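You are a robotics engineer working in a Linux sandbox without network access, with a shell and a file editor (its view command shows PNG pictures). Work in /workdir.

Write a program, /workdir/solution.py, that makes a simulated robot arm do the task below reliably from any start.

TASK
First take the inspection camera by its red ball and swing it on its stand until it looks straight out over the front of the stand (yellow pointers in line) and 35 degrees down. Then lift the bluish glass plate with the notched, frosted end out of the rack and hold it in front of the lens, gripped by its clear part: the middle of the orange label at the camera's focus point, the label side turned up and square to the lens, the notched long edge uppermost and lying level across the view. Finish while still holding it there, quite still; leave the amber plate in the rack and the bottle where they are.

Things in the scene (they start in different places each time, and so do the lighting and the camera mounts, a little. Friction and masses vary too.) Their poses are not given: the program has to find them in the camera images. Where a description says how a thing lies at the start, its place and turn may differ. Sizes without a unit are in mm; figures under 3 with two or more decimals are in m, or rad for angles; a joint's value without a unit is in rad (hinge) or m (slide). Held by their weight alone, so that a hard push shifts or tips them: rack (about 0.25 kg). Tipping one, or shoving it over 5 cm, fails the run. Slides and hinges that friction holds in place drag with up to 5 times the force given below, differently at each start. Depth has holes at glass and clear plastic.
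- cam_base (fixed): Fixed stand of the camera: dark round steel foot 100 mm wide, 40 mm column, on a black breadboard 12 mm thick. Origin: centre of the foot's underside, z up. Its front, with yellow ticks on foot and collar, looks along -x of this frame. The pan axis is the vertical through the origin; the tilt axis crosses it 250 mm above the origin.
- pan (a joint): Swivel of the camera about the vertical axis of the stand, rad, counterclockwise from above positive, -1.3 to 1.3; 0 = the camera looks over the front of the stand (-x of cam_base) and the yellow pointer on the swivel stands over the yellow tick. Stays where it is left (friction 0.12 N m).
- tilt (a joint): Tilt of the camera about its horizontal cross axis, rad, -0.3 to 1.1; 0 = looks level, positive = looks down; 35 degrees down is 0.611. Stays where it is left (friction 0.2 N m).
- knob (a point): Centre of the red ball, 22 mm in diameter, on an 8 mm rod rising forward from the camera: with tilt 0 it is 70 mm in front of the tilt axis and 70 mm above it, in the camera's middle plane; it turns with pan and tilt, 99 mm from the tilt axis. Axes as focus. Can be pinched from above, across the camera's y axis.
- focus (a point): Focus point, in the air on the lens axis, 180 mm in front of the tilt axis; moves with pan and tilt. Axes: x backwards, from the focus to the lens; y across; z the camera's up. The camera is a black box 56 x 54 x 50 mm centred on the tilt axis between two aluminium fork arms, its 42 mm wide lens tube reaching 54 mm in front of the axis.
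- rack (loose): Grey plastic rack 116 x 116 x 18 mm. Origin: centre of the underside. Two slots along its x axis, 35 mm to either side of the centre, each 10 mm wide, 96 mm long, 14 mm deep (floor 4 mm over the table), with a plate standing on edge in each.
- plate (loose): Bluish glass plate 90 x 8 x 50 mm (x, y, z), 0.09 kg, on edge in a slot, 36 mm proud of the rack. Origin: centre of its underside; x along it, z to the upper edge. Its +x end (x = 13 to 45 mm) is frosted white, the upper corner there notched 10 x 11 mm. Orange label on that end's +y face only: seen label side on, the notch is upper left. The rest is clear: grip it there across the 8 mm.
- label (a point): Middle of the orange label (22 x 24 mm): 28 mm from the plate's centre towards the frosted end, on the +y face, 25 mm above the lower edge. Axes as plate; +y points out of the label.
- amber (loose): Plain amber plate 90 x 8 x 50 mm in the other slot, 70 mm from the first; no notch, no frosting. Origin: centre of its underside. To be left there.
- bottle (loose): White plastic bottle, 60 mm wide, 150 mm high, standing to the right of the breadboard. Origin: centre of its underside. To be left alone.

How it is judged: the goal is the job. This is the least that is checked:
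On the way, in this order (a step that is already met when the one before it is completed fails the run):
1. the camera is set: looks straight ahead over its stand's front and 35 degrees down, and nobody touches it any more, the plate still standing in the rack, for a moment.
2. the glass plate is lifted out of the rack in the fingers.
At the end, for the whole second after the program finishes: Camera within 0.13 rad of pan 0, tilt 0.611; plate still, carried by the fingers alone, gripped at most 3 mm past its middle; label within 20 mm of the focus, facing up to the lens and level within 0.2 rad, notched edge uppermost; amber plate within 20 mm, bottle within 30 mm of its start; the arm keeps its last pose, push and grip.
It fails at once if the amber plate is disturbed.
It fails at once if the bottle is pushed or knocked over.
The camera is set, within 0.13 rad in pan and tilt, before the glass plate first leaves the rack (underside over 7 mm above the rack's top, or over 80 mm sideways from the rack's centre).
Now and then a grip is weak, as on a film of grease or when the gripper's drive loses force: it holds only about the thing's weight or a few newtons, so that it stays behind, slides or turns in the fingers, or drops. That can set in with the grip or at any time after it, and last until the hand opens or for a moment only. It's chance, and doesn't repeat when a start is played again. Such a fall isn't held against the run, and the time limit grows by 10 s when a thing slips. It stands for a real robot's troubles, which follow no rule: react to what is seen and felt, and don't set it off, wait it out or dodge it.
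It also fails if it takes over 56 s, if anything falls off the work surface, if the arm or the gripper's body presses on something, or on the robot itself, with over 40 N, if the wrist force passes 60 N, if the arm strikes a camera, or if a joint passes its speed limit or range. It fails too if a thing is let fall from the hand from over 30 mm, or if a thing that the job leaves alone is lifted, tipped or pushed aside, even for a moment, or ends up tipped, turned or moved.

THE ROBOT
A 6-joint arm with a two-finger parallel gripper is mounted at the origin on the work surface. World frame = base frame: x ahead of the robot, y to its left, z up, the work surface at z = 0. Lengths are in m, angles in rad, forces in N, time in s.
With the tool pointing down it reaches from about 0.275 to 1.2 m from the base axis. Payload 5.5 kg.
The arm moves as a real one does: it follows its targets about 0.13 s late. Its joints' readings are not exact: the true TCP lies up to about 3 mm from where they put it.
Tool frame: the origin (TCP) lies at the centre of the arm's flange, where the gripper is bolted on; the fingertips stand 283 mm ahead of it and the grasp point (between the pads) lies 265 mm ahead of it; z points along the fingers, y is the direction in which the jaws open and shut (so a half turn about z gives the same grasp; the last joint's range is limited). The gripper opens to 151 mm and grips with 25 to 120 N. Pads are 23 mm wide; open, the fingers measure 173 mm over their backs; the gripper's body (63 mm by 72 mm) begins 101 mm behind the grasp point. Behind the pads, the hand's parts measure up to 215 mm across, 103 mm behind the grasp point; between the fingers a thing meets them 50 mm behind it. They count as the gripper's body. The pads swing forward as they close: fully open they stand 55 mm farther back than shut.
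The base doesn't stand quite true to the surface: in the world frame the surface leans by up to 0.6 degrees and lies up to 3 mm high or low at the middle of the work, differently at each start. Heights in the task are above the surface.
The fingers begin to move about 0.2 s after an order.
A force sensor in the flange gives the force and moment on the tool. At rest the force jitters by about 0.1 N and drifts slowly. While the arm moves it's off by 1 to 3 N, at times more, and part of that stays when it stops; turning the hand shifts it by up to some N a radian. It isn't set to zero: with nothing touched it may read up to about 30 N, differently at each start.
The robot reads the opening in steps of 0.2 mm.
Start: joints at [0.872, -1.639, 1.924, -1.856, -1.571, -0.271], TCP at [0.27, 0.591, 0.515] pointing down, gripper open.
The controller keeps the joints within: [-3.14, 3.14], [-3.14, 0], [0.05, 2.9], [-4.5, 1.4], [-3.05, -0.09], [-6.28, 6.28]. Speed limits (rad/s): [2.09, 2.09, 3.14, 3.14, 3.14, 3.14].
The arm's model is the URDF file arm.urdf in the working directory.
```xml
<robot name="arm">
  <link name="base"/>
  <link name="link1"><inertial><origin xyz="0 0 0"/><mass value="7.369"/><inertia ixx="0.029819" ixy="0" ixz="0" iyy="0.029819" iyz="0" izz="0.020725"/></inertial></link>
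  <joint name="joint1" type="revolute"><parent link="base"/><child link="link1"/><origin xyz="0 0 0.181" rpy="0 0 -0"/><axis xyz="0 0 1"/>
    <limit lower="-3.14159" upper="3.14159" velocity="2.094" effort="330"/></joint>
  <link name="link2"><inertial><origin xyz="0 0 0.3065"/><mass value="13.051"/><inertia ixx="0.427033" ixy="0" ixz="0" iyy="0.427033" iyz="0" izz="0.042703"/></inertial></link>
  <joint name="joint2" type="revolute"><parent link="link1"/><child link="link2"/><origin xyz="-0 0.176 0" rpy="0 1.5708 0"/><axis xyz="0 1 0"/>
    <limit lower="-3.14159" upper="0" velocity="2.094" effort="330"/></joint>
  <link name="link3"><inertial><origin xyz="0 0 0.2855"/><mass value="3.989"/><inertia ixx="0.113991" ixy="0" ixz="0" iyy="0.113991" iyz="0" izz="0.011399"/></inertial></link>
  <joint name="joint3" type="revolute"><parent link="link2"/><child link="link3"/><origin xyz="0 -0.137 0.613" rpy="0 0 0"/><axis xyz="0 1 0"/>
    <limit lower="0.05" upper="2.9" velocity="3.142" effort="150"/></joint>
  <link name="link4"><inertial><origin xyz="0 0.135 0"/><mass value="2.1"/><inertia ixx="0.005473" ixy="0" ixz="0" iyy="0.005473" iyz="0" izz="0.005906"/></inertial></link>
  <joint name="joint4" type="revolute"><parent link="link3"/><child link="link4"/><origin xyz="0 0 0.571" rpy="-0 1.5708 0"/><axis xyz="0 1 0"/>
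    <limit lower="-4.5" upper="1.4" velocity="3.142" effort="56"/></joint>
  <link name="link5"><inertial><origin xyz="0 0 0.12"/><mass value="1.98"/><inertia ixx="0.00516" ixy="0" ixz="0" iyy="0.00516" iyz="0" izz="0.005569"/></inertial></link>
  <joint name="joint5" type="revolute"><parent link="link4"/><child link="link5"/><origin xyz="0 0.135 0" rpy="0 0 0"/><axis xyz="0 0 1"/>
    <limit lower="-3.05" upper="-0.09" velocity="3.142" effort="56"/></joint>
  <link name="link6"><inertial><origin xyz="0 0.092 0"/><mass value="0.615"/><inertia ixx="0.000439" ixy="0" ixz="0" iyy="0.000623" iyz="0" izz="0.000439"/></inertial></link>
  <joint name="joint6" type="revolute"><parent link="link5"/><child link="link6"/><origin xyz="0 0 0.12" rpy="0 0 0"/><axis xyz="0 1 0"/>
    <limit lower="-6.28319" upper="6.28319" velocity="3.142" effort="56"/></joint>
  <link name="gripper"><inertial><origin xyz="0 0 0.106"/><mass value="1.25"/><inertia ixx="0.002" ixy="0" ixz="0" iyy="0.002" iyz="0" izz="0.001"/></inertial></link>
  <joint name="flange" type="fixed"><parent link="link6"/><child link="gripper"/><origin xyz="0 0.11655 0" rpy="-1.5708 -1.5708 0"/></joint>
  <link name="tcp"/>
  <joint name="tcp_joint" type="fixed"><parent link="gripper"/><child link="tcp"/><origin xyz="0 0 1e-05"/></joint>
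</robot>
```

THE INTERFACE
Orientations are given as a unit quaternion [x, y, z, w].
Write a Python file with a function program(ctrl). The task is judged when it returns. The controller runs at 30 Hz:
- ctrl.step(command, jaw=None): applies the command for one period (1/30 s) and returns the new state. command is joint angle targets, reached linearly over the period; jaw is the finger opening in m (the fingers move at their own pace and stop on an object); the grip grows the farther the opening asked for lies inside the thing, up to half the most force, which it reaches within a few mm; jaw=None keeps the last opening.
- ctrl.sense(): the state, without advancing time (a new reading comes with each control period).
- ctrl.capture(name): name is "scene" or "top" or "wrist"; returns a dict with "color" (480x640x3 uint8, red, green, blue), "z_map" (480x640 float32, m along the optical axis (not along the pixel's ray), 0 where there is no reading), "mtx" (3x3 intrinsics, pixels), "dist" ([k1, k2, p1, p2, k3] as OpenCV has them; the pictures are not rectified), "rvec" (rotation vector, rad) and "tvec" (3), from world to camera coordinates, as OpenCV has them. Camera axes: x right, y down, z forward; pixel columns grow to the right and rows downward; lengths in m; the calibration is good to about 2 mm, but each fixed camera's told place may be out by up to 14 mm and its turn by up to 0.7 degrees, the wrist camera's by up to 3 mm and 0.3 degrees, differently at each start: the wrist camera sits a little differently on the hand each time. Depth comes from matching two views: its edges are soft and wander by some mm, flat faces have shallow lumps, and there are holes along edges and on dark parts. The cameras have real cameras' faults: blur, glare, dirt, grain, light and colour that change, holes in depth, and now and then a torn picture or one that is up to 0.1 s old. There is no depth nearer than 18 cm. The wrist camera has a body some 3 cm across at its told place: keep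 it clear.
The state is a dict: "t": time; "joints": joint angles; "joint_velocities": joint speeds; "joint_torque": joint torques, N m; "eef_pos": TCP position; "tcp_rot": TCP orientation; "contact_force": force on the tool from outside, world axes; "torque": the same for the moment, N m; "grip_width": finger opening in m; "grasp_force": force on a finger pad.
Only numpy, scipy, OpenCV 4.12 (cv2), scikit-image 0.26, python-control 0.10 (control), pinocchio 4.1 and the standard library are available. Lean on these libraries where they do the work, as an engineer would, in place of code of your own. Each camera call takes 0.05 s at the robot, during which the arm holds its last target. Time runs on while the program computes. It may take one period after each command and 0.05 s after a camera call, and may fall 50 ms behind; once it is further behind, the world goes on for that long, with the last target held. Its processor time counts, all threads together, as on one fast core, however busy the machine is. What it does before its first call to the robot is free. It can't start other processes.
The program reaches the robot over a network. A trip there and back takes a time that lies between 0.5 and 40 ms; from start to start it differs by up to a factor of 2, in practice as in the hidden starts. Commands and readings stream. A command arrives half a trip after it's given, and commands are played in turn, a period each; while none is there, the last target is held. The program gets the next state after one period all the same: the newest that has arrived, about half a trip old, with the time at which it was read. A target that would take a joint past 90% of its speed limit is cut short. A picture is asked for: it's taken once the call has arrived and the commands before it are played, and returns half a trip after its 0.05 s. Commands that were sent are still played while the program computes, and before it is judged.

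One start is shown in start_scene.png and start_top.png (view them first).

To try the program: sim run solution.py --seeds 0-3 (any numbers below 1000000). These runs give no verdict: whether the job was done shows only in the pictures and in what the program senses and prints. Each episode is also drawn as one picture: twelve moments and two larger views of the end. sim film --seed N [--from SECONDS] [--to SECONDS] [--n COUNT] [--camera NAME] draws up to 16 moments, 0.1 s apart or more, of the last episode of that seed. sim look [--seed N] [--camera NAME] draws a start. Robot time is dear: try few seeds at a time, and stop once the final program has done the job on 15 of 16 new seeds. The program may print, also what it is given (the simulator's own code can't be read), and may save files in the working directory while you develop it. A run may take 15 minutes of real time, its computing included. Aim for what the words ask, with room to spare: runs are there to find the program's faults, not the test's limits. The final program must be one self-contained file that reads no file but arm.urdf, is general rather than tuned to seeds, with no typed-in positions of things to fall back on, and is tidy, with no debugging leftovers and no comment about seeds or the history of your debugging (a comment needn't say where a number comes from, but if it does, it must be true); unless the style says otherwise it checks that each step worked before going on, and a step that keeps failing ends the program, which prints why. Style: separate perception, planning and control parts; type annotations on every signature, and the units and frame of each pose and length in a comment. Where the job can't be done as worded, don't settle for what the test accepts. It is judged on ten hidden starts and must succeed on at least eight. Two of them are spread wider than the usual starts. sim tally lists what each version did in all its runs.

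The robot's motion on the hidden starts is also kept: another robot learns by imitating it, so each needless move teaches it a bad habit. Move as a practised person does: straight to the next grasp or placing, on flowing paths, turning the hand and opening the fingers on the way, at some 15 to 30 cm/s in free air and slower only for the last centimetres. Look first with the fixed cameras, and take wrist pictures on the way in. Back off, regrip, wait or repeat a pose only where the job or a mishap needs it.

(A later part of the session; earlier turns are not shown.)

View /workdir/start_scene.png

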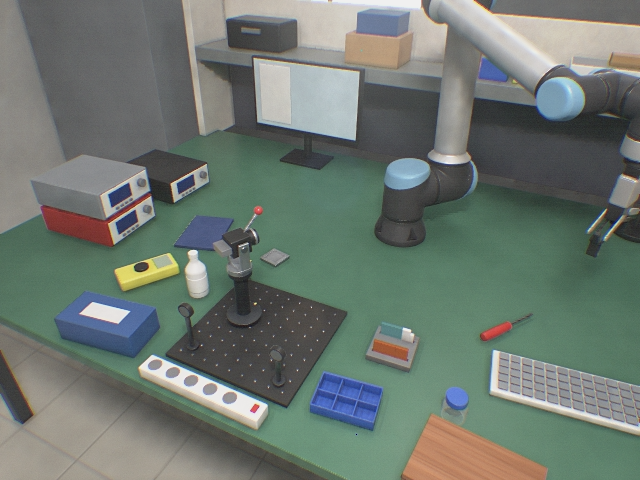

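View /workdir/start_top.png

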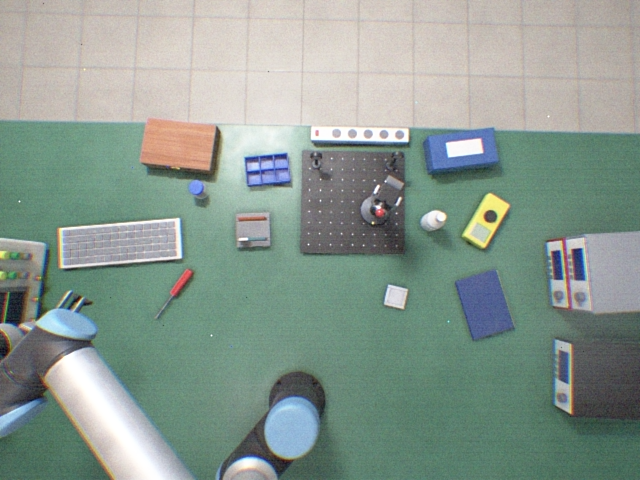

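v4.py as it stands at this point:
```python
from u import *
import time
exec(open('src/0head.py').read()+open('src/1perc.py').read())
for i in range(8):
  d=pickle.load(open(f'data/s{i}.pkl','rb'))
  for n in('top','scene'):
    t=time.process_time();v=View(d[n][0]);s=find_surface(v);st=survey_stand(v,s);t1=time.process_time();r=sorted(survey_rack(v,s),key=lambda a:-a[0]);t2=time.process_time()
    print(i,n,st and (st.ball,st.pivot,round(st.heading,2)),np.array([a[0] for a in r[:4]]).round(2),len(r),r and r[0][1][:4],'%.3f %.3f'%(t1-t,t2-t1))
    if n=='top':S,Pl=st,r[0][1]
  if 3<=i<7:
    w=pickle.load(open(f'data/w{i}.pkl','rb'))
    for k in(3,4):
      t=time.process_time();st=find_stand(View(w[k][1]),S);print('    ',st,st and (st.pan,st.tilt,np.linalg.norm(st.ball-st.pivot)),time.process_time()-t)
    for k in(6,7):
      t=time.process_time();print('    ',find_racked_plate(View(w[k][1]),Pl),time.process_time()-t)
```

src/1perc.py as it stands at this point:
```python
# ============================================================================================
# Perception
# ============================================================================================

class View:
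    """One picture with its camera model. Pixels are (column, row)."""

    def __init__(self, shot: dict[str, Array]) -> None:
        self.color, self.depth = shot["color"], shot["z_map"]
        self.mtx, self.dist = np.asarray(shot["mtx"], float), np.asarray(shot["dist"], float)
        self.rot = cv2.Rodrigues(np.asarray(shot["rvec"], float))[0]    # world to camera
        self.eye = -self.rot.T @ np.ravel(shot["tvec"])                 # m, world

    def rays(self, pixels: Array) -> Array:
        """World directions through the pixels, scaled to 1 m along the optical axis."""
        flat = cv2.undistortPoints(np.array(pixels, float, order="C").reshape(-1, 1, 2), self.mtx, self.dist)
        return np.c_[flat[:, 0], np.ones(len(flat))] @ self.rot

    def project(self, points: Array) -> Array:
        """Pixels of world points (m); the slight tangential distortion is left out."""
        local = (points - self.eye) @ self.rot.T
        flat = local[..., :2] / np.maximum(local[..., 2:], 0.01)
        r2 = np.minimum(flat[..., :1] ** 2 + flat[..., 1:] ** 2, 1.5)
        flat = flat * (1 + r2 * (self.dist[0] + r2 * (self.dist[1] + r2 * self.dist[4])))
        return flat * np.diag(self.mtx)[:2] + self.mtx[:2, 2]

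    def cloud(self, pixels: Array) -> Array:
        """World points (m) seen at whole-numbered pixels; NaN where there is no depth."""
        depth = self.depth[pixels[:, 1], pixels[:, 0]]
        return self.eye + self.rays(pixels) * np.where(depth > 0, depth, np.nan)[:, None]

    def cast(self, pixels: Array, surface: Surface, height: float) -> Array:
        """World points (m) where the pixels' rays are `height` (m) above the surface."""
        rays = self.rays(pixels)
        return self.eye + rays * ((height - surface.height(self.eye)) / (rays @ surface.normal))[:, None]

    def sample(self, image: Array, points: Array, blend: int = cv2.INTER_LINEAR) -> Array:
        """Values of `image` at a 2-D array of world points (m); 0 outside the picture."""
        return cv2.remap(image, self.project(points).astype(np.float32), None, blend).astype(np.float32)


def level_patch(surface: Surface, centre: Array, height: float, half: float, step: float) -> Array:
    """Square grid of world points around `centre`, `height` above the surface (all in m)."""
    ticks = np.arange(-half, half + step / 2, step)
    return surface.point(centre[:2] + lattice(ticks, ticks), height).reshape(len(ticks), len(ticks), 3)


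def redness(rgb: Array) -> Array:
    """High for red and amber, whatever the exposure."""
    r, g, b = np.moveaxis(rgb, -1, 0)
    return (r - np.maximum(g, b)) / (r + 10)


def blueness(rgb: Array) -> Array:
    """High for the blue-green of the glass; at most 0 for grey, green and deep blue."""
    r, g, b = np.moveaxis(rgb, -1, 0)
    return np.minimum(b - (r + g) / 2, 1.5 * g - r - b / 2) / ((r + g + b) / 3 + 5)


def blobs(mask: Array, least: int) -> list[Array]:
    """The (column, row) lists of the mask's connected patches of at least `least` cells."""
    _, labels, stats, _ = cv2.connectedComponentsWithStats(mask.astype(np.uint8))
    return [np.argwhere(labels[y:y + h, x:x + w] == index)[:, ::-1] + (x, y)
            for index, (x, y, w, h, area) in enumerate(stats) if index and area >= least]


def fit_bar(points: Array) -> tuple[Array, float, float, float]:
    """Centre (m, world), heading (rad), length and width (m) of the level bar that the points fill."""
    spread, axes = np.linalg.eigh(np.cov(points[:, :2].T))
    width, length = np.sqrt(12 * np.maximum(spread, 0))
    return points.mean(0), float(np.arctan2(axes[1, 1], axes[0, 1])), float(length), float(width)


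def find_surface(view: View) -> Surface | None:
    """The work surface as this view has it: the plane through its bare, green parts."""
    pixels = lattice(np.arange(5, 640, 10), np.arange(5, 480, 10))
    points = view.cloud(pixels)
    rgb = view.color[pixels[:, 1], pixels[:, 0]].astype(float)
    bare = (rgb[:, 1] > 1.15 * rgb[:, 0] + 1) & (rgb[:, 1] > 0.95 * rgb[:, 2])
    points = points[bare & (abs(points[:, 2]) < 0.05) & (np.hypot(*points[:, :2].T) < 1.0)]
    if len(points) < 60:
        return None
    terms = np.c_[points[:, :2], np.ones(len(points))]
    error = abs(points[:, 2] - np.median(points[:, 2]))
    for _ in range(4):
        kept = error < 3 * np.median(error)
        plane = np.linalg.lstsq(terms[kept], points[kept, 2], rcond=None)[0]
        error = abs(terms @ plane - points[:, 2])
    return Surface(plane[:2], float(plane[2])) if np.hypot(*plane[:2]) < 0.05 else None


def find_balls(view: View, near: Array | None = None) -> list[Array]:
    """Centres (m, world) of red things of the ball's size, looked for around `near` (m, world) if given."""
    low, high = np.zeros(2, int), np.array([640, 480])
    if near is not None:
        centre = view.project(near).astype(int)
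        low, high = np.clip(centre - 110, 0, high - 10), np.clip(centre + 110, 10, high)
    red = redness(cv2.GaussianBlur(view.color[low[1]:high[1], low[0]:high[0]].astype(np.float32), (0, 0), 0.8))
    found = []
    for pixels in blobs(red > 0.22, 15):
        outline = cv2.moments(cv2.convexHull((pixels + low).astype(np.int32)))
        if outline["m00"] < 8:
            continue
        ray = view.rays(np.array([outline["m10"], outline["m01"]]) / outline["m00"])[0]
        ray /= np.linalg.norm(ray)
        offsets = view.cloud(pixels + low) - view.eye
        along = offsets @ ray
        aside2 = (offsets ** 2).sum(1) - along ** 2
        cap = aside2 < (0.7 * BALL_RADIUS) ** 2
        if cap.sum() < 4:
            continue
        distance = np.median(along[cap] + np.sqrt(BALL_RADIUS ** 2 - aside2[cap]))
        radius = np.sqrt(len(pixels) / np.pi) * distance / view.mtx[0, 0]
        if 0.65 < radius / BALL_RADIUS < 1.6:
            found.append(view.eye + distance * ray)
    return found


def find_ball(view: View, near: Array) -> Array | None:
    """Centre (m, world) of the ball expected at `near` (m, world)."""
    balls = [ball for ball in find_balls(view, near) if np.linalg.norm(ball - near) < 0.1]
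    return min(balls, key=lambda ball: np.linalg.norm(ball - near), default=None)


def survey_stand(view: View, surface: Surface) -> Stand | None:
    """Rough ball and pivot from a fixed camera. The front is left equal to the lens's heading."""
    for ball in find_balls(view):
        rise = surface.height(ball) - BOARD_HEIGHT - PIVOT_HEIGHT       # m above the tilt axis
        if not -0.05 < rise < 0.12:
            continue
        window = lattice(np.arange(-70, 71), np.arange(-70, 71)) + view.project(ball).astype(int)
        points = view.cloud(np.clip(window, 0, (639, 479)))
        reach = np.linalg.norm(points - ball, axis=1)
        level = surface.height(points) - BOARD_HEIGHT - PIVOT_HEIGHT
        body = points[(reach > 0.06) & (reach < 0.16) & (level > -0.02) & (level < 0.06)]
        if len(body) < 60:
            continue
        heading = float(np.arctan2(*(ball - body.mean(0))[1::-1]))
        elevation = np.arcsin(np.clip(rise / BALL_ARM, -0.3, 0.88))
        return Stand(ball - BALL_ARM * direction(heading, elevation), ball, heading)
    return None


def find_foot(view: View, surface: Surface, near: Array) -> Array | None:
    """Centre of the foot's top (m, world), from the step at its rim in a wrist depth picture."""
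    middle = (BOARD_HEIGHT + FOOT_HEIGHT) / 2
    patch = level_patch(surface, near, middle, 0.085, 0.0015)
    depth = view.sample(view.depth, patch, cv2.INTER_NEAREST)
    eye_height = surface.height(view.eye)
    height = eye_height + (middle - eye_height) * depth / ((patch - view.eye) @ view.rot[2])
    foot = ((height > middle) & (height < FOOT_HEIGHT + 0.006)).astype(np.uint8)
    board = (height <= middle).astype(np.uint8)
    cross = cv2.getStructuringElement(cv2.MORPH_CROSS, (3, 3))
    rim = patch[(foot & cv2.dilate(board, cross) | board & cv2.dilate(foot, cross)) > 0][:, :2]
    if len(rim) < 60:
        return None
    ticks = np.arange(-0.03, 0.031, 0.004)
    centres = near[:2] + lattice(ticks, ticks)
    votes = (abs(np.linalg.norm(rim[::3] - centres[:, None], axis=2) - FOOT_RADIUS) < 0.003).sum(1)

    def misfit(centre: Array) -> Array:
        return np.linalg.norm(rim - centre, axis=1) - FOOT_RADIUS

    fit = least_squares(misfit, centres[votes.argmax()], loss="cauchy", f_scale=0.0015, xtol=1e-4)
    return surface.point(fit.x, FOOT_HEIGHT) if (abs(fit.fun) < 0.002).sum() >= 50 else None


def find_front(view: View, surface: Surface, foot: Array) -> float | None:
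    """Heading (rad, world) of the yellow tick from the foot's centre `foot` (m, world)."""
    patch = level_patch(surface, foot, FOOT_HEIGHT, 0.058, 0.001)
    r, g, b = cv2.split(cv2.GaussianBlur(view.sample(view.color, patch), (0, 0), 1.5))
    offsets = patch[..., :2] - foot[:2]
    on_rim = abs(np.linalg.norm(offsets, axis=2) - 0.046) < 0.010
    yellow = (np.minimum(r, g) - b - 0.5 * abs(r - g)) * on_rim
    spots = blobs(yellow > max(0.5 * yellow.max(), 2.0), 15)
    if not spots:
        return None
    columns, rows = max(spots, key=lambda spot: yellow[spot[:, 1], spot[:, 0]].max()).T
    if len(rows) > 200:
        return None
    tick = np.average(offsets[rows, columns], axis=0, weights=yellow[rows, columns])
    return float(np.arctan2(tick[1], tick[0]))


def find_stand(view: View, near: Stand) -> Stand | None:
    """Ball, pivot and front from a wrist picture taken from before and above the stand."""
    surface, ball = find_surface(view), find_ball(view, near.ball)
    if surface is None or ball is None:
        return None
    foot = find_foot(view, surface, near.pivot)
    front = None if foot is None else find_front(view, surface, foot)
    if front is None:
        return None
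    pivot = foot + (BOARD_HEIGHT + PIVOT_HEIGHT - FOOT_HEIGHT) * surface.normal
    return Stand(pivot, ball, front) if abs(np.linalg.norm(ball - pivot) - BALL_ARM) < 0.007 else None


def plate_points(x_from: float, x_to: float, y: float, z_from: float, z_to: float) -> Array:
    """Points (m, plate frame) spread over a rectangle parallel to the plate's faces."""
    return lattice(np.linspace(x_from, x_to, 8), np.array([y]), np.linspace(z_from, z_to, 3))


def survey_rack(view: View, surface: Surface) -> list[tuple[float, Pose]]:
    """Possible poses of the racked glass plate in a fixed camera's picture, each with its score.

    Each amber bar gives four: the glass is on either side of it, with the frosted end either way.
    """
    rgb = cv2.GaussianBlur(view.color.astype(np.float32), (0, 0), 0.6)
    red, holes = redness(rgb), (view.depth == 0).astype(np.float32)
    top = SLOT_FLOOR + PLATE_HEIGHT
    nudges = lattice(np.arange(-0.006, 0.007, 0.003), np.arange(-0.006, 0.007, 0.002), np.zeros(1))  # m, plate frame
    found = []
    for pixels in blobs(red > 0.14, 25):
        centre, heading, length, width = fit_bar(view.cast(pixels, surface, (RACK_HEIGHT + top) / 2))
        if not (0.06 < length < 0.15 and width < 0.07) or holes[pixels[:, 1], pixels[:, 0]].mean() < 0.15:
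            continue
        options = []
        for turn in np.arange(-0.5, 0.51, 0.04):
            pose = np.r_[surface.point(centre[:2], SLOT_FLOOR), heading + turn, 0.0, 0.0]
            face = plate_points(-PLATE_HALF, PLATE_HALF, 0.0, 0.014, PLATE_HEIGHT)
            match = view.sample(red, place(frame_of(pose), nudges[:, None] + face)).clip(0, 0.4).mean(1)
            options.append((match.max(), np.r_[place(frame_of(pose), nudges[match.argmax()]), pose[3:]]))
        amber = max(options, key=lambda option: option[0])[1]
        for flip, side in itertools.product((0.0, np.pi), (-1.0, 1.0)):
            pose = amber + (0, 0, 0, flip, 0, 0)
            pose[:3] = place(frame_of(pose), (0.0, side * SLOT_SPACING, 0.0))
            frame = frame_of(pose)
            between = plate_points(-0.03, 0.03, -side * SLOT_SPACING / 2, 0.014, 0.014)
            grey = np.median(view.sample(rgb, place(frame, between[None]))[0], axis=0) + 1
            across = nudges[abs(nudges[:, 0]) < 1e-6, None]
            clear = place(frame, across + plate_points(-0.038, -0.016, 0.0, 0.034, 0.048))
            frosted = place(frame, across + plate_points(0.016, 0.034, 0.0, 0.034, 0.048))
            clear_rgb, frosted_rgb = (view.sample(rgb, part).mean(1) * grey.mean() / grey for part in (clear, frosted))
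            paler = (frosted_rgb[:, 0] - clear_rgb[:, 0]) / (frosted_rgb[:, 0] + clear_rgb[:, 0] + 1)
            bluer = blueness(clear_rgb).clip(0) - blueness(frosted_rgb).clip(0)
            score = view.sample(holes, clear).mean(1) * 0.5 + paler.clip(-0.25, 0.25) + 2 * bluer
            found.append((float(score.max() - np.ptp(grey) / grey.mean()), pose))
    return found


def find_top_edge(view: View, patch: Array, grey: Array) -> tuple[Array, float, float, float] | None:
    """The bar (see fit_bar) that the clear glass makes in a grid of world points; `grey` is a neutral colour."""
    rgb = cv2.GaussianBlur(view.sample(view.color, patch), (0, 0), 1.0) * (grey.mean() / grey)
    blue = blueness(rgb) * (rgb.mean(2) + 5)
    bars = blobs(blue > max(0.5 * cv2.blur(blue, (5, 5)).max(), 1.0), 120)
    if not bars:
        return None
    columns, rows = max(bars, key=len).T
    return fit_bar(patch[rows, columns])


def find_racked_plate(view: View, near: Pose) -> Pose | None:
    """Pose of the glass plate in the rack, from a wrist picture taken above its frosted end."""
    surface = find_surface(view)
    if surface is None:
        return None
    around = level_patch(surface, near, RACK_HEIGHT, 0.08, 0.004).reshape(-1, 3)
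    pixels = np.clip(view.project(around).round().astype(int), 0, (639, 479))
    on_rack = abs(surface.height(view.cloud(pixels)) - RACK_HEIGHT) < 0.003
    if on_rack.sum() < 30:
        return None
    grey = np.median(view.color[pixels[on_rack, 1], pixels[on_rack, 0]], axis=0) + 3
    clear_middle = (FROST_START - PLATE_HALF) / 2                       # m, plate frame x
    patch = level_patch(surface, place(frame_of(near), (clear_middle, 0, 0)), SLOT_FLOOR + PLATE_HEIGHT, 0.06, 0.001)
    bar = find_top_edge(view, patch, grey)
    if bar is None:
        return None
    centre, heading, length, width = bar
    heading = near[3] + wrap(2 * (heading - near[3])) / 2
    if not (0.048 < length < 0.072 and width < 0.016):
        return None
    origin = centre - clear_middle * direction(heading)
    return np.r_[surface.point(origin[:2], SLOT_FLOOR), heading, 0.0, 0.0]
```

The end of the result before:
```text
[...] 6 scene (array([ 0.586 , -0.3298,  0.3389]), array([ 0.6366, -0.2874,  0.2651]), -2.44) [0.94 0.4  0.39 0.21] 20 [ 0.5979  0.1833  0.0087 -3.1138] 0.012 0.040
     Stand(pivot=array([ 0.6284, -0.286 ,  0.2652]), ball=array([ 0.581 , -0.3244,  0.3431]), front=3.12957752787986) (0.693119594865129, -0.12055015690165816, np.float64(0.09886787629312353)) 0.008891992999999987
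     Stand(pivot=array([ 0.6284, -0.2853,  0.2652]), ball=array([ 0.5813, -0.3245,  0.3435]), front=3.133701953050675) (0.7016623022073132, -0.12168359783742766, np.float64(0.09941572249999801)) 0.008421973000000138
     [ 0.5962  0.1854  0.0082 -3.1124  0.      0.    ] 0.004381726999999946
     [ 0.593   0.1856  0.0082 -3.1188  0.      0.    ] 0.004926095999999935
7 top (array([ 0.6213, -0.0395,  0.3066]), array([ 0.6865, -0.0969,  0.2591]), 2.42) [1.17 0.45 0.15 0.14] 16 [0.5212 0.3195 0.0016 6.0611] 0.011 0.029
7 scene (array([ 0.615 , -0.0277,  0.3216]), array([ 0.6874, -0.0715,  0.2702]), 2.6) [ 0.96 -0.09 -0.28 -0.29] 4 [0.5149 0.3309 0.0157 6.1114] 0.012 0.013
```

```bash
cd /workdir; python3 - <<'E'
p='src/1perc.py';s=open(p).read()
s=s.replace('''    """Centres (m, world) of red things of the ball's size, looked for around `near` (m, world) if given."""''','''    """Centres (m, world) of red things of the ball's size, reddest first; around `near` (m, world) if given."""''')
s=s.replace('''    red = redness(cv2.GaussianBlur(view.color[low[1]:high[1], low[0]:high[0]].astype(np.float32), (0, 0), 0.8))
    found = []
    for pixels in blobs(red > 0.22, 15):
''','''    rgb = cv2.GaussianBlur(view.color[low[1]:high[1], low[0]:high[0]].astype(np.float32), (0, 0), 0.8)
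    excess = rgb[..., 0] - rgb[..., 1]
    found = []
    for pixels in sorted(blobs(redness(rgb) > 0.22, 15), key=lambda blob: -excess[blob[:, 1], blob[:, 0]].mean()):
''')
open(p,'w').write(s)
E
cat > src/2plan.py <<'E'
# ============================================================================================
# Planning
# ============================================================================================

JOINT_LOW = np.array([-3.14, -3.14, 0.05, -4.5, -3.05, -6.28])      # rad
JOINT_HIGH = np.array([3.14, 0.0, 2.9, 1.4, -0.09, 6.28])           # rad
JOINT_SPEED = 0.65 * np.array([2.09, 2.09, 3.14, 3.14, 3.14, 3.14])  # rad/s
CRUISE_SPEED = 0.29                             # m/s, grasp point in free air
NEAR_SPEED = 0.045                              # m/s, grasp point at either end of a move
GRIP_SPOT = np.array([-0.012, 0.0, 0.038])      # m, plate frame: grasp point on the clear part
GRIP_LEANS = np.radians([0.0, -12.0, -24.0, 12.0, -35.0])           # rad, hand's pitch against the plate
FLANGE = np.array([[1, 0, 0, 0], [0, -1, 0, 0], [0, 0, -1, GRASP_REACH], [0, 0, 0, 1.0]])  # tool frame in a hand Pose
# Spheres (x, y, z, radius; m, tool frame) around the wrist camera, the fingers, the gripper and the wrist.
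HAND_SPHERES = np.array([(0.099, -0.010, 0.061, 0.03), (0, 0.03, 0.19, 0.028), (0, -0.03, 0.19, 0.028),
                         (0, 0, 0.13, 0.05), (0, 0, 0.07, 0.05), (0, 0, 0.0, 0.055), (0, 0, -0.11, 0.07)])


class Kinematics:
    """The arm's model from arm.urdf."""

    def __init__(self) -> None:
        self.model = pin.buildModelFromUrdf("arm.urdf")
        self.data = self.model.createData()
        self.tcp = self.model.getFrameId("tcp")

    def tool(self, joints: Array) -> Frame:
        pin.framesForwardKinematics(self.model, self.data, joints)
        return self.data.oMf[self.tcp].homogeneous

    def hand(self, joints: Array) -> Pose:
        frame = self.tool(joints) @ FLANGE
        return np.r_[frame[:3, 3], Rotation.from_matrix(frame[:3, :3]).as_euler("ZXY")]

    def joint_places(self, joints: Array) -> Array:
        """Origins (m, world) of the six joints."""
        pin.forwardKinematics(self.model, self.data, joints)
        return np.array([self.data.oMi[index].translation for index in range(1, 7)])

    def solve(self, pose: Pose, joints: Array) -> Array | None:
        """Joint angles (rad) near `joints` that put the hand at `pose`; None if there are none in range."""
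        goal = pin.SE3(frame_of(pose) @ FLANGE)
        for _ in range(25):
            jacobian = pin.computeFrameJacobian(self.model, self.data, joints, self.tcp)
            error = pin.log6(pin.updateFramePlacement(self.model, self.data, self.tcp).actInv(goal)).vector
            if error @ error < 1e-10:
                return joints if (joints > JOINT_LOW + 0.02).all() and (joints < JOINT_HIGH - 0.02).all() else None
            step = np.linalg.solve(jacobian, error)
            joints = joints + step * min(1.0, 0.3 / abs(step).max())
        return None

    def trace(self, poses: Array, joints: Array) -> Array | None:
        """Joint angles (rad) along a series of hand poses, starting from `joints`."""
        track = []
        for pose in poses:
            joints = self.solve(pose, joints)
            if joints is None:
                return None
            track.append(joints)
        return np.array(track)


def curve(corners: list[Pose], count: int) -> Array:
    """`count` hand poses along the spline that rounds off the corners."""
    degree = min(3, len(corners) - 1)
    knots = np.r_[np.zeros(degree), np.linspace(0, 1, len(corners) - degree + 1), np.ones(degree)]
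    return BSpline(knots, np.array(corners), degree)(np.linspace(0, 1, count))


def timed(kinematics: Kinematics, corners: list[Pose], joints: Array) -> Array:
    """Hand poses, one per period, along the curve: brisk in between and gentle at the ends."""
    poses = curve(corners, 100)
    track = kinematics.trace(poses, joints)
    if track is None:
        raise Failure("a move lies outside the arm's reach")
    steps = np.diff(poses, axis=0)
    length = np.linalg.norm(steps[:, :3], axis=1)
    gone = np.cumsum(length) - length / 2
    speed = np.minimum(CRUISE_SPEED, NEAR_SPEED + np.minimum(5.0 * gone, 1.8 * (length.sum() - gone)))
    spans = np.max([length / speed, np.linalg.norm(steps[:, 3:], axis=1) / 1.7,
                    (abs(np.diff(track, axis=0)) / JOINT_SPEED).max(1)], axis=0)
    clock = np.r_[0.0, np.cumsum(spans + 1e-5)]
    ticks = np.clip(np.arange(-6, clock[-1] / PERIOD + 7) * PERIOD, 0, clock[-1])
    progress = gaussian_filter1d(np.interp(ticks, clock, np.arange(len(poses))), 2.5, mode="nearest", truncate=2.4)
    return PchipInterpolator(np.arange(len(poses)), poses)(progress[1:])


def ease(count: int) -> Array:
    """`count` values that rise smoothly to 1."""
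    return 0.5 - 0.5 * np.cos(np.linspace(0, np.pi, count + 1)[1:])


def ball_grasp(stand: Stand, yaw: float) -> Pose:
    """Pinch from above with the wrist camera before the lens, turned the short way from `yaw` (rad, world)."""
    return np.r_[stand.ball - 0.002 * UP, yaw + wrap(stand.heading - yaw), 0.0, 0.0]


def swing_path(stand: Stand, hand: Pose) -> Array:
    """Hand poses, one per period, that carry the pinched ball on its sphere to the goal."""
    share = ease(int((0.5 + 1.4 * np.hypot(stand.pan, GOAL_TILT - stand.tilt)) / PERIOD))
    turns = -stand.pan * share
    rises = BALL_RISE - stand.tilt - (GOAL_TILT - stand.tilt) * share
    arm = np.linalg.norm(stand.ball - stand.pivot)
    balls = stand.pivot + arm * direction(stand.heading + turns, rises).T
    grasp_points = balls + Rotation.from_rotvec(turns[:, None] * UP).apply(hand[:3] - stand.ball)
    return np.c_[grasp_points, hand[3] + turns, np.zeros((len(share), 2))]


def shown_plate(stand: Stand) -> Pose:
    """Pose of the plate with its label at the focus, facing the lens, notched edge up and level."""
    pose = np.r_[np.zeros(3), stand.heading + np.pi / 2, stand.tilt, 0.0]
    focus = stand.pivot + FOCUS_DISTANCE * direction(stand.heading, -stand.tilt)
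    return moved(pose, focus - place(frame_of(pose), LABEL))


@dataclass
class Grip:
    """How the hand sits on the plate."""
    spot: Array     # m, plate frame: the grasp point
    lean: float     # rad, the hand's turn about the plate's y axis

    def hand(self, plate: Pose, yaw: float) -> Pose:
        """The hand's pose for a plate at `plate`, with its yaw the one nearest to `yaw` (rad, world)."""
        return np.r_[place(frame_of(plate), self.spot), yaw + wrap(plate[3] - yaw), plate[4], plate[5] + self.lean]


def reach_route(start: Pose, grasp: Pose, rise: float) -> list[Pose]:
    """Corners of a move that climbs `rise` (m) off the start, crosses over and comes straight down on `grasp`."""
    over = moved(grasp, max(0.19, 0.8 * (start[2] + rise - grasp[2])) * UP)
    climb = [moved(start, 0.6 * rise * UP), moved(start, rise * UP)] if rise else [0.3 * start + 0.7 * over]
    return [start, *climb, over, moved(grasp, 0.12 * UP), moved(grasp, 0.05 * UP), grasp]


def carry_route(start: Pose, shown: Pose, detour: float) -> list[Pose]:
    """Corners of a move straight up out of the slot and on to the focus, bowed `detour` (m) away from the stand."""
    lifted = moved(start, 0.12 * UP)
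    away = -direction(shown[3] + np.pi / 2)
    return [start, moved(start, 0.015 * UP), moved(start, 0.04 * UP), lifted,
            moved(0.25 * lifted + 0.75 * shown, detour * away + 0.01 * UP), shown]


def clearance(kinematics: Kinematics, track: Array, stand: Stand) -> float:
    """Least gap (m) between the hand or wrist and the inspection camera along a joint track."""
    centres = np.array([np.r_[place(kinematics.tool(joints), HAND_SPHERES[:, :3]),
                              kinematics.joint_places(joints)[3:5]] for joints in track])
    radii = np.r_[HAND_SPHERES[:, 3], 0.08, 0.07]
    parts = [(stand.ball, BALL_RADIUS), (stand.pivot, 0.062), (stand.pivot - 0.07 * UP, 0.045),
             (stand.pivot - 0.14 * UP, 0.03)]
    return min((np.linalg.norm(centres - centre, axis=2) - radii - radius).min() for centre, radius in parts)


def strain(kinematics: Kinematics, joints: Array) -> float:
    """Penalty for a cramped posture: elbow folded or far behind the base, wrist over the shoulder, joints at a stop."""
    places = kinematics.joint_places(joints)
    margin = np.minimum(joints - JOINT_LOW, JOINT_HIGH - joints).min()
    return (40 * max(0.0, joints[2] - 2.72) + 60 * max(0.0, -0.28 - places[2, 0])
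            + 100 * max(0.0, 0.215 - np.hypot(*places[5, :2])) + 200 * max(0.0, 0.15 - margin))


@dataclass
class PlatePlan:
    """The choices for fetching and showing the plate."""
    grip: Grip
    pick_yaw: float     # rad, world, whole turns included: the hand at the rack
    show_yaw: float     # rad, world, whole turns included: the hand at the focus
    detour: float       # m, see carry_route


def plan_plate(kinematics: Kinematics, hand: Pose, joints: Array, plate: Pose, stand: Stand, rise: float) -> PlatePlan:
    """The grip and wrist turns with the least turning that stay in reach and clear of the stand."""
    options = []
    for lean, detour, first, second in itertools.product(GRIP_LEANS, (0.02, 0.09), (-1, 0, 1), (-1, 0, 1)):
        grip = Grip(GRIP_SPOT + abs(np.sin(lean)) * np.array([-0.008, 0.0, 0.008]), lean)
        pick = grip.hand(plate, hand[3] + 2 * np.pi * first)
        show = grip.hand(shown_plate(stand), pick[3] + 2 * np.pi * second)
        turns = np.abs([pick[3] - hand[3], show[3] - pick[3]])
        if turns.max() < 2 * np.pi:
            cost = turns.sum() + 3 * abs(lean) + 10 * detour
            options.append((cost, pick, show, PlatePlan(grip, pick[3], show[3], detour)))
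    best_cost, best = np.inf, None
    for cost, pick, show, plan in sorted(options, key=lambda option: option[0]):
        if cost >= best_cost:
            break
        poses = np.r_[curve(reach_route(hand, pick, rise), 20), curve(carry_route(pick, show, plan.detour), 20)]
        track = kinematics.trace(poses, joints)
        gap = -1.0 if track is None else clearance(kinematics, track[2:], stand)
        if gap > 0.005:
            cost += strain(kinematics, track[20]) + strain(kinematics, track[-1]) + 150 * max(0.0, 0.025 - gap)
            if cost < best_cost:
                best_cost, best = cost, plan
    if best is None:
        raise Failure("no way from the rack to the focus is in reach and clear of the stand")
    return best


E
cat > src/3ctrl.py <<'E'
# ============================================================================================
# Control
# ============================================================================================

FORCE_LIMIT = 35.0      # N, change of the wrist force at which a move is broken off


class Arm:
    """Streams hand poses to the robot and keeps its latest state."""

    def __init__(self, ctrl: Any, kinematics: Kinematics) -> None:
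        self.ctrl, self.kinematics = ctrl, kinematics
        self.state = ctrl.sense()
        self.joints = np.array(self.state["joints"], float)     # rad, last target
        self.pose = kinematics.hand(self.joints)                # last target
        self.jaw: float | None = None                           # m, opening asked for
        self.queue = np.empty((0, 6))                           # hand poses still to be sent
        self.rest_force = self.force                            # N, world: reading at the start of the move

    @property
    def force(self) -> Array:
        """Wrist force (N, world), not zeroed."""
        return np.array(self.state["contact_force"], float)

    @property
    def width(self) -> float:
        """Finger opening (m)."""
        return float(self.state["grip_width"])

    def look(self, camera: str) -> View:
        return View(self.ctrl.capture(camera))

    def send(self, pose: Pose) -> None:
        joints = self.kinematics.solve(pose, self.joints)
        if joints is None:
            raise Failure("a pose lies outside the arm's reach")
        self.pose, self.joints = pose, joints
        self.state = self.ctrl.step(joints, self.jaw)

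    def hold(self, seconds: float) -> None:
        for _ in range(round(seconds / PERIOD)):
            self.send(self.pose)

    def begin(self, corners: list[Pose]) -> None:
        """Queue a move along the corners; `advance` plays it."""
        self.queue = timed(self.kinematics, corners, self.joints)
        self.rest_force = self.force

    def advance(self, short: float = 0.0, holding: float = 0.0) -> bool:
        """Play the queued move until `short` (m) from its end; False as soon as the opening is under `holding` (m)."""
        while len(self.queue) and np.linalg.norm(self.queue[-1, :3] - self.pose[:3]) >= short:
            pose, self.queue = self.queue[0], self.queue[1:]
            self.send(pose)
            if np.linalg.norm(self.force - self.rest_force) > FORCE_LIMIT:
                raise Failure("the hand ran into something")
            if self.width < holding:
                return False
        return True

    def steer(self, goal: Pose) -> None:
        """Bend the rest of the queued move so that it ends at `goal`."""
        change = goal - self.queue[-1]
        count = int(max(8, np.linalg.norm(change[:3]) / 0.08 / PERIOD, np.linalg.norm(change[3:]) / 0.8 / PERIOD))
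        self.queue = np.pad(self.queue, ((0, max(0, count - len(self.queue))), (0, 0)), mode="edge")
        self.queue += np.r_[ease(count), np.ones(len(self.queue) - count)][:, None] * change

    def move(self, corners: list[Pose]) -> None:
        self.begin(corners)
        self.advance()

    def close_on(self, size: float) -> bool:
        """Close the fingers on a thing `size` (m) across; True once they press on it."""
        self.jaw = size - 0.006
        pressing = 0
        for _ in range(45):
            self.send(self.pose)
            pressing = pressing + 1 if self.state["grasp_force"] > 0.3 and abs(self.width - size) < 0.004 else 0
            if pressing >= 4:
                return True
            if self.width < self.jaw + 0.0005:
                break
        return False

    def release(self, opening: float) -> None:
        """Open the fingers to `opening` (m), and return as soon as they are off the thing."""
        free = min(self.width + 0.006, opening - 0.002)
        self.jaw = opening
        for _ in range(45):
            self.send(self.pose)
            if self.width >= free:
                return
        raise Failure("the fingers do not open")

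    def swing(self, path: Array, pivot: Array) -> None:
        """Follow the poses with the ball in the fingers, yielding to force along the rod from `pivot` (m, world).

        Stops early if the ball is lost or the force grows too large.
        """
        give = 0.0      # m along the rod
        for pose in path:
            rod = (pose[:3] - pivot) / np.linalg.norm(pose[:3] - pivot)
            force = self.force - self.rest_force
            pull = force @ rod
            give += 0.0002 * (pull - np.clip(pull, -3.0, 3.0)) * PERIOD
            if np.linalg.norm(force) > FORCE_LIMIT or self.width < 2 * BALL_RADIUS - 0.004:
                return
            self.send(moved(pose, give * rod))


E
cat > src/4job.py <<'E'
# ============================================================================================
# The job
# ============================================================================================

TRIES = 4
BALL_OPENING = 0.055        # m
PLATE_OPENING = 0.036       # m
AIM_TOLERANCE = 0.05        # rad


def survey(arm: Arm) -> tuple[Stand, Pose]:
    """Rough stand and plate from the fixed cameras."""
    for _ in range(TRIES):
        views = [arm.look(camera) for camera in ("top", "scene")]
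        seen = [(view, surface) for view in views if (surface := find_surface(view))]
        stand = next(filter(None, (survey_stand(*pair) for pair in seen)), None)
        plates = [survey_rack(*pair) for pair in seen]
        if stand and plates[0]:
            return stand, max(plates[0], key=lambda p: p[0])[1]
    raise Failure("the fixed cameras do not show the stand and the rack")


def measure_stand(arm: Arm, near: Stand) -> Stand:
    for _ in range(TRIES):
        if stand := find_stand(arm.look("wrist"), near):
            return stand
    raise Failure("stand")


def program(ctrl: Any) -> None:
    kinematics = Kinematics()
    arm = Arm(ctrl, kinematics)
    stand, plate = survey(arm)
    arm.jaw = BALL_OPENING
    arm.begin(reach_route(arm.pose, ball_grasp(stand, arm.pose[3]), 0.0))
    for short in (0.10, 0.045):
        arm.advance(short)
        stand = find_stand(arm.look("wrist"), stand) or stand
        arm.steer(ball_grasp(stand, arm.pose[3]))
    arm.advance()
    arm.jaw = 2 * BALL_RADIUS - 0.006
    arm.hold(0.1)
    stand = measure_stand(arm, stand)
    arm.rest_force = arm.force
    arm.close_on(2 * BALL_RADIUS)
    stand = measure_stand(arm, stand)
    arm.swing(swing_path(stand, arm.pose), stand.pivot)
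    arm.hold(0.2)
    stand.ball = arm.pose[:3]
    stand = measure_stand(arm, stand)
    plan = plan_plate(kinematics, arm.pose, arm.joints, plate, stand, 0.09)
    arm.release(PLATE_OPENING)
    stand = measure_stand(arm, stand)
    arm.begin(reach_route(arm.pose, plan.grip.hand(plate, plan.pick_yaw), 0.09))
    for short in (0.12, 0.06):
        arm.advance(short)
        seen = find_racked_plate(arm.look("wrist"), plate)
        plate = plate if seen is None else seen
        arm.steer(plan.grip.hand(plate, plan.pick_yaw))
    arm.advance()
    arm.hold(0.2)
    find_racked_plate(arm.look("wrist"), plate)
    arm.close_on(PLATE_THICK)
    arm.look("wrist")
    arm.move(carry_route(arm.pose, plan.grip.hand(shown_plate(stand), plan.show_yaw), plan.detour))
    arm.hold(0.3)
    for c in ("wrist", "top", "scene"):
        arm.look(c)
E
cat > src/dev.py <<'E'

import pickle, traceback, time
np.set_printoptions(precision=4,suppress=True,linewidth=200)
_prog=program
class Rec:
    def __init__(s,c): s.c=c; s.shots=[]; s.log=[]; s.t=0; s.calls=[]
    def sense(s): return s.c.sense()
    def step(s,q,jaw=None):
        st=s.c.step(q,jaw); s.t=st['t']; s.log.append((q,jaw,st)); return st
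    def capture(s,n):
        c=s.c.capture(n); s.shots.append((n,c,s.c.sense())); return c
def _fmt(r):
    if isinstance(r,Stand): return 'pivot %s ball %s front %.3f pan %.3f tilt %.3f R %.4f'%(r.pivot,r.ball,r.front,r.pan,r.tilt,np.linalg.norm(r.ball-r.pivot))
    return str(r).replace('np.float64','').replace('array','')
def program(ctrl):
    rec=Rec(ctrl)
    def trace(n):
        f=globals()[n]
        def g(*a,**k):
            t=time.process_time(); r=f(*a,**k); rec.calls.append((rec.t,len(rec.shots)-1,n,time.process_time()-t,_fmt(r),[dict(vars(x)) if hasattr(x,'__dataclass_fields__') else x for x in (*a,r) if isinstance(x,(np.ndarray,float)) or isinstance(x,(Stand,Grip))])); return r
        globals()[n]=g
    for n in 'survey_stand find_stand find_racked_plate plan_plate agreed_plate measure_grip grip_moved'.split():
        if n in globals(): trace(n)
    try: _prog(rec)
    except Exception: traceback.print_exc(); print(traceback.format_exc())
    for c in rec.calls: print('%.2f #%d %s (%.3f) %s'%c[:5])
    print('end t %.2f'%rec.t, rec.log[-1][2]['joints'], rec.log[-1][2]['grip_width'], rec.log[-1][2]['grasp_force'])
    for n in('wrist','top','scene'): rec.capture(n)
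    f='data/r_%08d.pkl'%(abs(rec.shots[0][1]['tvec']).sum()*1e7); print('FILE',f)
    pickle.dump((rec.shots,rec.log,rec.calls),open(f,'wb'))
E
cat > go.sh <<'E'
cd /workdir; cat src/[0-4]*.py > solution.py; cat solution.py src/dev.py $2 > dev.py
sim run dev.py --seeds $1 > last.txt; cat last.txt >> all.txt
python3 - <<'P'
import re,os
s=None
for l in open('last.txt'):
    m=re.match(r'seed (\d+):',l)
    if m:s=m[1]
    if 'FILE' in l: os.rename(l.split()[1],f'data/r{s}.pkl')
    else: print(l.rstrip())
P
E
bash go.sh 0-2
```

```text
seed 0: stopped at 0.17 s: the program stopped with an error, or used up its computing time (0.17 s)
  peaks (forces smoothed over 0.04 s; joint_speed as a share of its limit): {'wrist_N': 0.02, 'joint_speed': 0.0}
  printed:
    Traceback (most recent call last):
      File "/workdir/dev.py", line 809, in program
        try: _prog(rec)
             ~~~~~^^^^^
      File "/workdir/dev.py", line 752, in program
        arm.begin(reach_route(arm.pose, ball_grasp(stand, arm.pose[3]), 0.0))
        ~~~~~~~~~^^^^^^^^^^^^^^^^^^^^^^^^^^^^^^^^^^^^^^^^^^^^^^^^^^^^^^^^^^^^
      File "/workdir/dev.py", line 654, in begin
        self.queue = timed(self.kinematics, corners, self.joints)
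                     ~~~~~^^^^^^^^^^^^^^^^^^^^^^^^^^^^^^^^^^^^^^^
      File "/workdir/dev.py", line 488, in timed
        raise Failure("a move lies outside the arm's reach")
    program.Failure: a move lies outside the arm's reach
    Traceback (most recent call last):
      File "/workdir/dev.py", line 812, in program
        print('end t %.2f'%rec.t, rec.log[-1][2]['joints'], rec.log[-1][2]['grip_width'], rec.log[-1][2]['grasp_force'])
                                  ~~~~~~~^^^^
    IndexError: list index out of range
    Traceback (most recent call last):
      File "/workdir/dev.py", line 809, in program
        try: _prog(rec)
             ~~~~~^^^^^
      File "/workdir/dev.py", line 752, in program
        arm.begin(reach_route(arm.pose, ball_grasp(stand, arm.pose[3]), 0.0))
        ~~~~~~~~~^^^^^^^^^^^^^^^^^^^^^^^^^^^^^^^^^^^^^^^^^^^^^^^^^^^^^^^^^^^^
      File "/workdir/dev.py", line 654, in begin
        self.queue = timed(self.kinematics, corners, self.joints)
                     ~~~~~^^^^^^^^^^^^^^^^^^^^^^^^^^^^^^^^^^^^^^^
      File "/workdir/dev.py", line 488, in timed
        raise Failure("a move lies outside the arm's reach")
    program.Failure: a move lies outside the arm's reach

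    0.00 #1 survey_stand (0.008) pivot [ 0.6935 -0.1801  0.2723] ball [ 0.6134 -0.2001  0.3269] front -2.896 pan 0.000 tilt 0.201 R 0.0990
seed 1: stopped at 0.18 s: the program stopped with an error, or used up its computing time (0.18 s)
  peaks (forces smoothed over 0.04 s; joint_speed as a share of its limit): {'wrist_N': 0.03, 'joint_speed': 0.0}
  printed:
    Traceback (most recent call last):
      File "/workdir/dev.py", line 809, in program
        try: _prog(rec)
             ~~~~~^^^^^
      File "/workdir/dev.py", line 752, in program
        arm.begin(reach_route(arm.pose, ball_grasp(stand, arm.pose[3]), 0.0))
        ~~~~~~~~~^^^^^^^^^^^^^^^^^^^^^^^^^^^^^^^^^^^^^^^^^^^^^^^^^^^^^^^^^^^^
      File "/workdir/dev.py", line 654, in begin
        self.queue = timed(self.kinematics, corners, self.joints)
                     ~~~~~^^^^^^^^^^^^^^^^^^^^^^^^^^^^^^^^^^^^^^^
      File "/workdir/dev.py", line 488, in timed
        raise Failure("a move lies outside the arm's reach")
    program.Failure: a move lies outside the arm's reach
    Traceback (most recent call last):
      File "/workdir/dev.py", line 812, in program
        print('end t %.2f'%rec.t, rec.log[-1][2]['joints'], rec.log[-1][2]['grip_width'], rec.log[-1][2]['grasp_force'])
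                                  ~~~~~~~^^^^
    IndexError: list index out of range
    Traceback (most recent call last):
      File "/workdir/dev.py", line 809, in program
        try: _prog(rec)
             ~~~~~^^^^^
      File "/workdir/dev.py", line 752, in program
        arm.begin(reach_route(arm.pose, ball_grasp(stand, arm.pose[3]), 0.0))
        ~~~~~~~~~^^^^^^^^^^^^^^^^^^^^^^^^^^^^^^^^^^^^^^^^^^^^^^^^^^^^^^^^^^^^
      File "/workdir/dev.py", line 654, in begin
        self.queue = timed(self.kinematics, corners, self.joints)
                     ~~~~~^^^^^^^^^^^^^^^^^^^^^^^^^^^^^^^^^^^^^^^
      File "/workdir/dev.py", line 488, in timed
        raise Failure("a move lies outside the arm's reach")
    program.Failure: a move lies outside the arm's reach

    0.00 #1 survey_stand (0.016) pivot [ 0.6612 -0.1479  0.2565] ball [ 0.5809 -0.1552  0.3139] front -3.051 pan 0.000 tilt 0.167 R 0.0990
seed 2: stopped at 0.18 s: the program stopped with an error, or used up its computing time (0.18 s)
  peaks (forces smoothed over 0.04 s; joint_speed as a share of its limit): {'wrist_N': 0.03, 'joint_speed': 0.0}
  printed:
    Traceback (most recent call last):
      File "/workdir/dev.py", line 809, in program
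        try: _prog(rec)
             ~~~~~^^^^^
      File "/workdir/dev.py", line 752, in program
        arm.begin(reach_route(arm.pose, ball_grasp(stand, arm.pose[3]), 0.0))
        ~~~~~~~~~^^^^^^^^^^^^^^^^^^^^^^^^^^^^^^^^^^^^^^^^^^^^^^^^^^^^^^^^^^^^
      File "/workdir/dev.py", line 654, in begin
        self.queue = timed(self.kinematics, corners, self.joints)
                     ~~~~~^^^^^^^^^^^^^^^^^^^^^^^^^^^^^^^^^^^^^^^
      File "/workdir/dev.py", line 488, in timed
        raise Failure("a move lies outside the arm's reach")
    program.Failure: a move lies outside the arm's reach
    Traceback (most recent call last):
      File "/workdir/dev.py", line 812, in program
        print('end t %.2f'%rec.t, rec.log[-1][2]['joints'], rec.log[-1][2]['grip_width'], rec.log[-1][2]['grasp_force'])
                                  ~~~~~~~^^^^
    IndexError: list index out of range
    Traceback (most recent call last):
      File "/workdir/dev.py", line 809, in program
        try: _prog(rec)
             ~~~~~^^^^^
      File "/workdir/dev.py", line 752, in program
        arm.begin(reach_route(arm.pose, ball_grasp(stand, arm.pose[3]), 0.0))
        ~~~~~~~~~^^^^^^^^^^^^^^^^^^^^^^^^^^^^^^^^^^^^^^^^^^^^^^^^^^^^^^^^^^^^
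      File "/workdir/dev.py", line 654, in begin
        self.queue = timed(self.kinematics, corners, self.joints)
                     ~~~~~^^^^^^^^^^^^^^^^^^^^^^^^^^^^^^^^^^^^^^^
      File "/workdir/dev.py", line 488, in timed
        raise Failure("a move lies outside the arm's reach")
    program.Failure: a move lies outside the arm's reach

    0.00 #1 survey_stand (0.012) pivot [ 0.6281 -0.0885  0.273 ] ball [ 0.5493 -0.1064  0.3302] front -2.919 pan 0.000 tilt 0.170 R 0.0990
3 run
```

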